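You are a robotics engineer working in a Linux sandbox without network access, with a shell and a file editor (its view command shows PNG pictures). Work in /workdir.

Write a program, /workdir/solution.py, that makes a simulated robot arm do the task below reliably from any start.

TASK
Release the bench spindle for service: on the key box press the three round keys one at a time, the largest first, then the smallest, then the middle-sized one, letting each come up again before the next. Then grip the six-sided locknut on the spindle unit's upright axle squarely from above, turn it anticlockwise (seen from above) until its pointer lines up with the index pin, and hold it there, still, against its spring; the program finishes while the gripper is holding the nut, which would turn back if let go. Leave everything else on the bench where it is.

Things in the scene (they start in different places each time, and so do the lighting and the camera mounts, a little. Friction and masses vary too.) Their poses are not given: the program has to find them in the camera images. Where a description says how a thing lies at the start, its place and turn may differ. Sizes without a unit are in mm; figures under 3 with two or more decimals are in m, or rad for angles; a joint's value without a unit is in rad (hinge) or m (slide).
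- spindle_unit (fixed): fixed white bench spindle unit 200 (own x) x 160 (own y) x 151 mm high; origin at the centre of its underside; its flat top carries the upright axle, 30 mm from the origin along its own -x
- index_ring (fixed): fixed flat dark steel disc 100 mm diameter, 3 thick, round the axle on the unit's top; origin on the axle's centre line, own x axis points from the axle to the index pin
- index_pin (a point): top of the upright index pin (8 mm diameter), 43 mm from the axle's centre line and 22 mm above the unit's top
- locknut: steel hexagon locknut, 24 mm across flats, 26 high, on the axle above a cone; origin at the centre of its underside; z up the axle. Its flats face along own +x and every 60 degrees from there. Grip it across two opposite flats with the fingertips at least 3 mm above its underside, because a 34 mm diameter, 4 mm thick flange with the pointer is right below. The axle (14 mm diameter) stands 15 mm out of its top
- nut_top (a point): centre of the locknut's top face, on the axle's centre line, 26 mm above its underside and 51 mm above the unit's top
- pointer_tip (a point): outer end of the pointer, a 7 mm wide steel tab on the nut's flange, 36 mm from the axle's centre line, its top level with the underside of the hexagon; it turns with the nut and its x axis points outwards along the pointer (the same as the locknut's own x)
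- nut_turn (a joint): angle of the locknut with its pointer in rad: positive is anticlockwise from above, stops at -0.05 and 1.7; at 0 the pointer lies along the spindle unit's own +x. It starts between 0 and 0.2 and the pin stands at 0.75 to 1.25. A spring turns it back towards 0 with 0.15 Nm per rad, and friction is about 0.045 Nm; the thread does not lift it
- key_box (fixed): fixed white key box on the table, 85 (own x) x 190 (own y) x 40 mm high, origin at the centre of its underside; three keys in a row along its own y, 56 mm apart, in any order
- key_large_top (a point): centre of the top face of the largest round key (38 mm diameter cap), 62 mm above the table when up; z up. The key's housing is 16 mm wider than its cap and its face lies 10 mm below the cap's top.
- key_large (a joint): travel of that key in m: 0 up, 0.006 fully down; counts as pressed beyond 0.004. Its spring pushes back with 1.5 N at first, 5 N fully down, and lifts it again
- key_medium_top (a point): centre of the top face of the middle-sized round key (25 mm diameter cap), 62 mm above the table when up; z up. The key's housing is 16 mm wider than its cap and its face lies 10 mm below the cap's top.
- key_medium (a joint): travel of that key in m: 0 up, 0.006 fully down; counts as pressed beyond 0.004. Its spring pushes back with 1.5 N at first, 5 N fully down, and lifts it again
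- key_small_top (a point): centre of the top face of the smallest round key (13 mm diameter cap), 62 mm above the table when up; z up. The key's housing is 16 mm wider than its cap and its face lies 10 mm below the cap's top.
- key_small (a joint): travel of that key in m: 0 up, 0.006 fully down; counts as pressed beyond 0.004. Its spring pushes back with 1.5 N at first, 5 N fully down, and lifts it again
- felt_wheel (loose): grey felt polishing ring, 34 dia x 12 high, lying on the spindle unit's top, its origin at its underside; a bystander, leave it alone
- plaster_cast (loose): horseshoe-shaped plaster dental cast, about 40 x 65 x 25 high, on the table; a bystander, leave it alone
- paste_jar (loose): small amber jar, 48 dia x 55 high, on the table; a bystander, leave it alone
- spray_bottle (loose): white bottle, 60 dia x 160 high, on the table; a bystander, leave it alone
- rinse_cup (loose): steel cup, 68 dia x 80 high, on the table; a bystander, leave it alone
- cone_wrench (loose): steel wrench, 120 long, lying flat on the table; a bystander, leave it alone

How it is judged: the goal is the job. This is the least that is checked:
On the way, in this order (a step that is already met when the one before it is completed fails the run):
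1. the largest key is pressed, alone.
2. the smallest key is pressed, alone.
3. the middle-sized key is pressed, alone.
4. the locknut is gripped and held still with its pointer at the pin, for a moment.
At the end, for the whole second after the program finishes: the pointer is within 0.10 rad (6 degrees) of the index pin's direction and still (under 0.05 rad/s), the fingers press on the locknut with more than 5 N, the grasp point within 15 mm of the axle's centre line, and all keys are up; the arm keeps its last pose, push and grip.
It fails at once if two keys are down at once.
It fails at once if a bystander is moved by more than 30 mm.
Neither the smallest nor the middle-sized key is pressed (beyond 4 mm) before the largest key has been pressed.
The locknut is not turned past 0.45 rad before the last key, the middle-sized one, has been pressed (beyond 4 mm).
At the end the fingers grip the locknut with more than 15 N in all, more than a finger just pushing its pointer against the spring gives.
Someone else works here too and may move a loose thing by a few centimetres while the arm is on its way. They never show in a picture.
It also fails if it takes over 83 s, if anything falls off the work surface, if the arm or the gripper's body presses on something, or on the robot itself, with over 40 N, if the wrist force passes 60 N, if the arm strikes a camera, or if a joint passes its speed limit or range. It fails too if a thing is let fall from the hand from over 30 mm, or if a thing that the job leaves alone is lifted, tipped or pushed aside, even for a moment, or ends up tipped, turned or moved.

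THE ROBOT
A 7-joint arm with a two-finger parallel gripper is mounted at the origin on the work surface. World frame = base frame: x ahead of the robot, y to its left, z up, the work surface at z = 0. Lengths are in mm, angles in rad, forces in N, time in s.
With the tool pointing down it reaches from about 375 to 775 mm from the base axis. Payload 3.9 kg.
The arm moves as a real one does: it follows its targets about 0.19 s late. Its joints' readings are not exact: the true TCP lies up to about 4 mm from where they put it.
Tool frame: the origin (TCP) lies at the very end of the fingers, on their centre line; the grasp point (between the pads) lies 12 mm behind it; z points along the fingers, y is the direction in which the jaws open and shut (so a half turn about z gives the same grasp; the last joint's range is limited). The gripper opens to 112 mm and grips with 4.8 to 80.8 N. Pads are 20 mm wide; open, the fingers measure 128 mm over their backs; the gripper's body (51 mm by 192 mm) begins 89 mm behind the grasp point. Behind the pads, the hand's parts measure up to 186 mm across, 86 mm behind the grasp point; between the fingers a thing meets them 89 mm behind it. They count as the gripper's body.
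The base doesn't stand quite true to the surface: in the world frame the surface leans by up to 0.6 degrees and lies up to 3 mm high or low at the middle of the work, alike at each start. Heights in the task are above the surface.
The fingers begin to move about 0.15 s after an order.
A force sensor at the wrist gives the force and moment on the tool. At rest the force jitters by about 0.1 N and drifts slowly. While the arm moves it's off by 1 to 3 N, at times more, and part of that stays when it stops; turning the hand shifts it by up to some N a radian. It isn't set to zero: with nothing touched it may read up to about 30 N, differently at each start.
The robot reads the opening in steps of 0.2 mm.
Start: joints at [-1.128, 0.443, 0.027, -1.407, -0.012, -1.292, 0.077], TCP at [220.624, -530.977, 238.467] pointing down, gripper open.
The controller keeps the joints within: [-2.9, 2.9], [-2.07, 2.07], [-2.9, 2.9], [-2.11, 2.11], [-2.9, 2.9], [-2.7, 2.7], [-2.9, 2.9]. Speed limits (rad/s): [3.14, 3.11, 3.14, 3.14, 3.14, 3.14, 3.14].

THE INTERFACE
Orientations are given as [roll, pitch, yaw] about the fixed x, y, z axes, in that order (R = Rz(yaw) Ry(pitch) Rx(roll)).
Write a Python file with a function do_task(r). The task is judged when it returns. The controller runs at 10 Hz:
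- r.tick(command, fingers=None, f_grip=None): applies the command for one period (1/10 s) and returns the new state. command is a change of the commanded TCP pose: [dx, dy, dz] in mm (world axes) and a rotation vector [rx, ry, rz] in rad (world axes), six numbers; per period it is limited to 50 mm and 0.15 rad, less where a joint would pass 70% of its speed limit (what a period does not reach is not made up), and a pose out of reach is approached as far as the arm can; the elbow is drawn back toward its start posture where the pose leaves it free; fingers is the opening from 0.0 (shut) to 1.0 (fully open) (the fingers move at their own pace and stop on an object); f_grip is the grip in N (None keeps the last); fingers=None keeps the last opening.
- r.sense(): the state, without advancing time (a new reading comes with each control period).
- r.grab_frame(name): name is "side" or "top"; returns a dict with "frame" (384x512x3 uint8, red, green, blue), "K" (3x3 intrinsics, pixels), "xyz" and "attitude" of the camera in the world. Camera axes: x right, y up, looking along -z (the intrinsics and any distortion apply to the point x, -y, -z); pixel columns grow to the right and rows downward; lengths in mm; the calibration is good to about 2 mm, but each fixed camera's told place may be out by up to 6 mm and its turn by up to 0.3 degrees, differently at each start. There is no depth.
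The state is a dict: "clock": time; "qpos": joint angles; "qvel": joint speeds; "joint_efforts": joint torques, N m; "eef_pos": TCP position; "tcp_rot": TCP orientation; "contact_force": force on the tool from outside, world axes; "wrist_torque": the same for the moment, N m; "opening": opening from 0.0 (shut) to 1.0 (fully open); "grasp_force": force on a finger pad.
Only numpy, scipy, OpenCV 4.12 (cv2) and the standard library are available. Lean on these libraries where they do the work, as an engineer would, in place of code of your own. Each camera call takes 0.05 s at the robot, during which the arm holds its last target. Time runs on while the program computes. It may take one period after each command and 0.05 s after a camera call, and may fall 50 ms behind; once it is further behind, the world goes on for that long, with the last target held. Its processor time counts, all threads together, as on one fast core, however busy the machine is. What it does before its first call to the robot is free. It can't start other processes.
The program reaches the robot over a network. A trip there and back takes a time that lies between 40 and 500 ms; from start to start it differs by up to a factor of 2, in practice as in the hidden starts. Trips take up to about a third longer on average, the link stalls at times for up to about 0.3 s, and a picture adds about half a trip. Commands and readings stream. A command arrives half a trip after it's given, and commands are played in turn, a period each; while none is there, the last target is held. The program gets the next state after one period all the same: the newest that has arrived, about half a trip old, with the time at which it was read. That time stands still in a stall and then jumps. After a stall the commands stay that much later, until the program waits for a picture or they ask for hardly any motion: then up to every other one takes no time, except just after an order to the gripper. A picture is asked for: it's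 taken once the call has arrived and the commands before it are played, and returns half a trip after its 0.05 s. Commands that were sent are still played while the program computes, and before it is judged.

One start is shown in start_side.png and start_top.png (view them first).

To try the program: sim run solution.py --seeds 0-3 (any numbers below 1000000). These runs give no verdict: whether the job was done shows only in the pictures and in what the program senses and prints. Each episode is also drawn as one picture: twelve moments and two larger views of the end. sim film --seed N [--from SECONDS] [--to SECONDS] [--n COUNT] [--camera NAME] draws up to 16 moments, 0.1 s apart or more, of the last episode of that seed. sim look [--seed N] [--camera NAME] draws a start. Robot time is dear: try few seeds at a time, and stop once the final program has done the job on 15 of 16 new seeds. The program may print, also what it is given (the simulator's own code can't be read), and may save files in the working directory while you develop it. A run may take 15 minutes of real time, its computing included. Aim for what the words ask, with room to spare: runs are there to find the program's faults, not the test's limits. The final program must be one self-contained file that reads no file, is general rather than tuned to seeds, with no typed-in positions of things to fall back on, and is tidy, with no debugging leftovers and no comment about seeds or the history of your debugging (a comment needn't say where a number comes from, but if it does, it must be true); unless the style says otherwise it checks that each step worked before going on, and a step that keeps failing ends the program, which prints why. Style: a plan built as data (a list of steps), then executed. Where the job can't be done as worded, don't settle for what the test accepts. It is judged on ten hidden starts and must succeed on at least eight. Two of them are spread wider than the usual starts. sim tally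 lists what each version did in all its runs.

View /workdir/start_side.png

View /workdir/start_top.png

```bash
cd /workdir; ls -la; sim --help; sim run --help; sim look --help; sim film --help; nproc; python3 -c "import matplotlib; print('mpl')"
```

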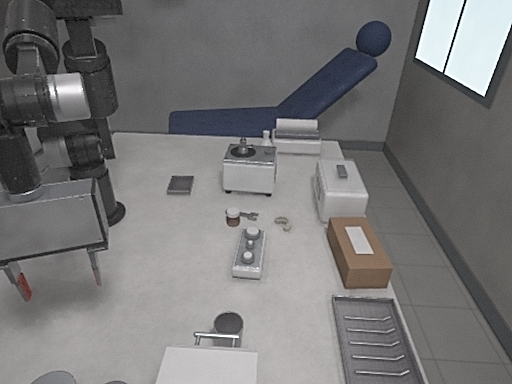

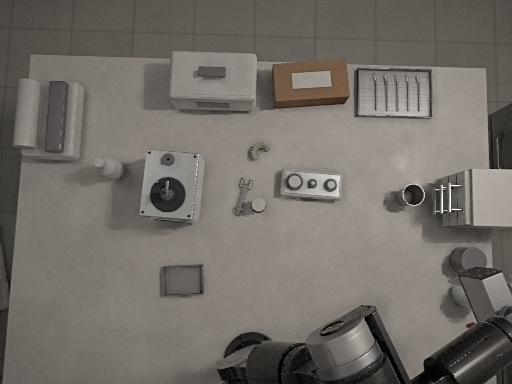

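```text
total 520
drwxr-xr-x  3 agent agent   4096 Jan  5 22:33 .
drwxr-xr-x 23 root  root    4096 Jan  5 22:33 ..
drwxr-xr-x  2 agent agent   4096 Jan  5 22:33 pics
-rw-r--r--  1 agent agent 272279 Jan  1  1970 start_side.png
-rw-r--r--  1 agent agent 245101 Jan  1  1970 start_top.png
usage: sim [-h] {run,look,film,tally} ...

positional arguments:
  {run,look,film,tally}

options:
  -h, --help            show this help message and exit
usage: sim run [-h] [--seeds SEEDS] [--film] program

positional arguments:
  program

options:
  -h, --help     show this help message and exit
  --seeds SEEDS
  --film
usage: sim look [-h] [--seed SEED] [--camera CAMERA]

options:
  -h, --help       show this help message and exit
  --seed SEED
  --camera CAMERA
usage: sim film [-h] [--seed SEED] [--from START] [--to STOP] [--n N]
                [--camera CAMERA]

options:
  -h, --help       show this help message and exit
  --seed SEED
  --from START
  --to STOP
  --n N
  --camera CAMERA
4
Traceback (most recent call last):
  File "<string>", line 1, in <module>
    import matplotlib; print('mpl')
    ^^^^^^^^^^^^^^^^^
ModuleNotFoundError: No module named 'matplotlib'
```

```bash
cd /workdir; mkdir -p data; cat > grab.py <<'E'
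import numpy as np, pickle, time, os
def do_task(r):
    s=r.sense(); print(s)
    d={'top':[],'side':[]}
    for i in range(3):
        for c in d:
            d[c].append(r.grab_frame(c)); print(r.sense()['clock'])
    for c in d: print({k:v for k,v in d[c][0].items() if k!='frame'})
    pickle.dump(d,open('/workdir/data/g_%d.pkl'%int(abs(d['top'][0]['xyz'][0])*1000),'wb'))
E
sim run grab.py --seeds 0-3; ls data pics; for s in 4 5; do sim look --seed $s; done; sim tally
```

```text
seed 0: ran (2.54 s)
  peaks (forces smoothed over 0.04 s; joint_speed as a share of its limit): {'wrist_N': 0.02, 'joint_speed': 0.0}
  printed:
    {'clock': 0.0, 'qpos': array([-1.12811642,  0.44352024,  0.02752424, -1.40801819, -0.01209965,
           -1.29164319,  0.07703593]), 'qvel': array([-3.16638720e-03, -1.39812878e-03, -2.90364935e-03, -8.41445064e-05,
            1.54454316e-03,  5.11757348e-03,  5.60837985e-04]), 'joint_efforts': array([-9.28550553e-02, -3.30730825e+01, -1.55833996e+00,  1.29498967e+01,
           -7.26953282e-01, -2.62240256e-02,  1.89579974e-02]), 'eef_pos': array([ 220.54722564, -530.61624555,  237.83426797]), 'tcp_rot': array([-3.14151909e+00,  1.43195537e-03, -1.17693918e+00]), 'contact_force': array([  3.54924682,   6.67104997, -11.16440129]), 'wrist_torque': array([ 0.21379323, -0.01606183,  0.05659014]), 'grasp_force': 0.0, 'opening': 1.0000089206066012}
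    0.1583
    0.3667
    0.5833
    0.7917
    0.9917
    1.1917
    {'K': array([[439.98531706,   0.        , 256.34018118],
           [  0.        , 439.98531706, 189.53424159],
           [  0.        ,   0.        ,   1.        ]]), 'xyz': array([ 357.72302041,   17.24783308, 1374.81024444]), 'attitude': array([ 0.14122267, -0.00514372, -1.57814085])}
    {'K': array([[343.17904731,   0.        , 252.0525447 ],
           [  0.        , 343.17904731, 190.13810587],
           [  0.        ,   0.        ,   1.        ]]), 'xyz': array([ 572.71228004, -959.65871448,  729.21618038]), 'attitude': array([ 1.02269442, -0.01338994,  0.04637224])}
seed 1: ran (2.34 s)
  peaks (forces smoothed over 0.04 s; joint_speed as a share of its limit): {'wrist_N': 0.02, 'joint_speed': 0.0}
  printed:
    {'clock': 0.0, 'qpos': array([-1.12809349,  0.44354126,  0.02749226, -1.40804102, -0.01209317,
           -1.29158252,  0.0769906 ]), 'qvel': array([-0.00269102, -0.00019086,  0.00329845,  0.00272811,  0.0019526 ,
            0.00265004,  0.00149217]), 'joint_efforts': array([-9.00774836e-02, -3.30524148e+01, -1.54840421e+00,  1.29744994e+01,
           -7.08542694e-01, -1.82861536e-02,  1.86343957e-02]), 'eef_pos': array([ 220.54925096, -530.62360819,  237.81483965]), 'tcp_rot': array([-3.14152457e+00,  1.41503582e-03, -1.17690135e+00]), 'contact_force': array([ 0.95182212, -6.46708407, -2.88178901]), 'wrist_torque': array([ 0.01775884, -0.00819107,  0.00843958]), 'grasp_force': 0.0, 'opening': 1.0000089206066012}
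    0.1333
    0.3083
    0.4833
    0.6583
    0.8333
    1.0
    {'K': array([[439.98531706,   0.        , 256.34018118],
           [  0.        , 439.98531706, 189.53424159],
           [  0.        ,   0.        ,   1.        ]]), 'xyz': array([ 339.21454794,   27.5803939 , 1396.38773905]), 'attitude': array([ 1.48379650e-01, -6.51744400e-04, -1.59112235e+00])}
    {'K': array([[343.17904731,   0.        , 252.0525447 ],
           [  0.        , 343.17904731, 190.13810587],
           [  0.        ,   0.        ,   1.        ]]), 'xyz': array([ 571.83946702, -944.93469503,  744.65221998]), 'attitude': array([1.00806109, 0.01859253, 0.02803436])}
seed 2: ran (2.33 s)
  peaks (forces smoothed over 0.04 s; joint_speed as a share of its limit): {'wrist_N': 0.02, 'joint_speed': 0.0}
  printed:
    {'clock': 0.0, 'qpos': array([-1.12806262,  0.44354204,  0.02750701, -1.40802032, -0.01211813,
           -1.29156412,  0.07700588]), 'qvel': array([ 0.00211085,  0.00110616,  0.00173673, -0.00245407,  0.0015513 ,
            0.00099134,  0.0004873 ]), 'joint_efforts': array([-9.32279098e-02, -3.30713854e+01, -1.57929383e+00,  1.29496713e+01,
           -7.21291126e-01, -2.48213334e-02, -3.39746427e-03]), 'eef_pos': array([ 220.573105  , -530.63301997,  237.82251284]), 'tcp_rot': array([-3.14153927e+00,  1.37530344e-03, -1.17686579e+00]), 'contact_force': array([-0.26671445, -2.37607818, -9.60956346]), 'wrist_torque': array([ 0.06107248, -0.13913778,  0.03144144]), 'grasp_force': 0.0, 'opening': 1.0000089206066012}
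    0.125
    0.2917
    0.475
    0.6333
    0.825
    0.9833
    {'K': array([[439.98531706,   0.        , 256.34018118],
           [  0.        , 439.98531706, 189.53424159],
           [  0.        ,   0.        ,   1.        ]]), 'xyz': array([ 350.44522571,   44.07991112, 1403.2659014 ]), 'attitude': array([ 0.14440974, -0.02844273, -1.55886346])}
    {'K': array([[343.17904731,   0.        , 252.0525447 ],
           [  0.        , 343.17904731, 190.13810587],
           [  0.        ,   0.        ,   1.        ]]), 'xyz': array([ 568.77703553, -941.7793112 ,  766.82603153]), 'attitude': array([ 0.98254857, -0.01650667,  0.03305872])}
seed 3: ran (2.29 s)
  peaks (forces smoothed over 0.04 s; joint_speed as a share of its limit): {'wrist_N': 0.02, 'joint_speed': 0.0}
  printed:
    {'clock': 0.0, 'qpos': array([-1.12808486,  0.44353792,  0.0274841 , -1.40802293, -0.0120623 ,
           -1.29159461,  0.07701311]), 'qvel': array([ 4.13983034e-04,  1.74774283e-03, -8.52925511e-04, -1.69718529e-03,
           -2.36394261e-05, -1.79544503e-03,  6.33732094e-05]), 'joint_efforts': array([-7.22447353e-02, -3.30625596e+01, -1.56850341e+00,  1.29307964e+01,
           -7.21828450e-01, -1.28252406e-02,  2.29478478e-02]), 'eef_pos': array([ 220.56046001, -530.62155872,  237.82247465]), 'tcp_rot': array([-3.14149796e+00,  1.40782702e-03, -1.17693133e+00]), 'contact_force': array([3.18141852, 0.06448995, 0.4480534 ]), 'wrist_torque': array([-0.00500695, -0.04439706,  0.0212286 ]), 'grasp_force': 0.0, 'opening': 1.0000089206066012}
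    0.125
    0.2917
    0.45
    0.625
    0.775
    0.9583
    {'K': array([[439.98531706,   0.        , 256.34018118],
           [  0.        , 439.98531706, 189.53424159],
           [  0.        ,   0.        ,   1.        ]]), 'xyz': array([ 364.53297535,   28.07660388, 1402.08630046]), 'attitude': array([ 0.11756309,  0.00263758, -1.54747933])}
    {'K': array([[343.17904731,   0.        , 252.0525447 ],
           [  0.        , 343.17904731, 190.13810587],
           [  0.        ,   0.        ,   1.        ]]), 'xyz': array([ 552.25557628, -935.80219152,  729.71766968]), 'attitude': array([ 1.01527215, -0.01390208,  0.0401819 ])}
4 run
data:
g_339214.pkl
g_350445.pkl
g_357723.pkl
g_364532.pkl

pics:
picture: /workdir/pics/look_1.png
picture: /workdir/pics/look_2.png
version 1, grab.py: 4 runs, on seeds 0-3; peak wrist force 0 N, highest fall 0 mm, largest shift of a thing to be left alone 0 mm
The program as it stands hasn't run.
```

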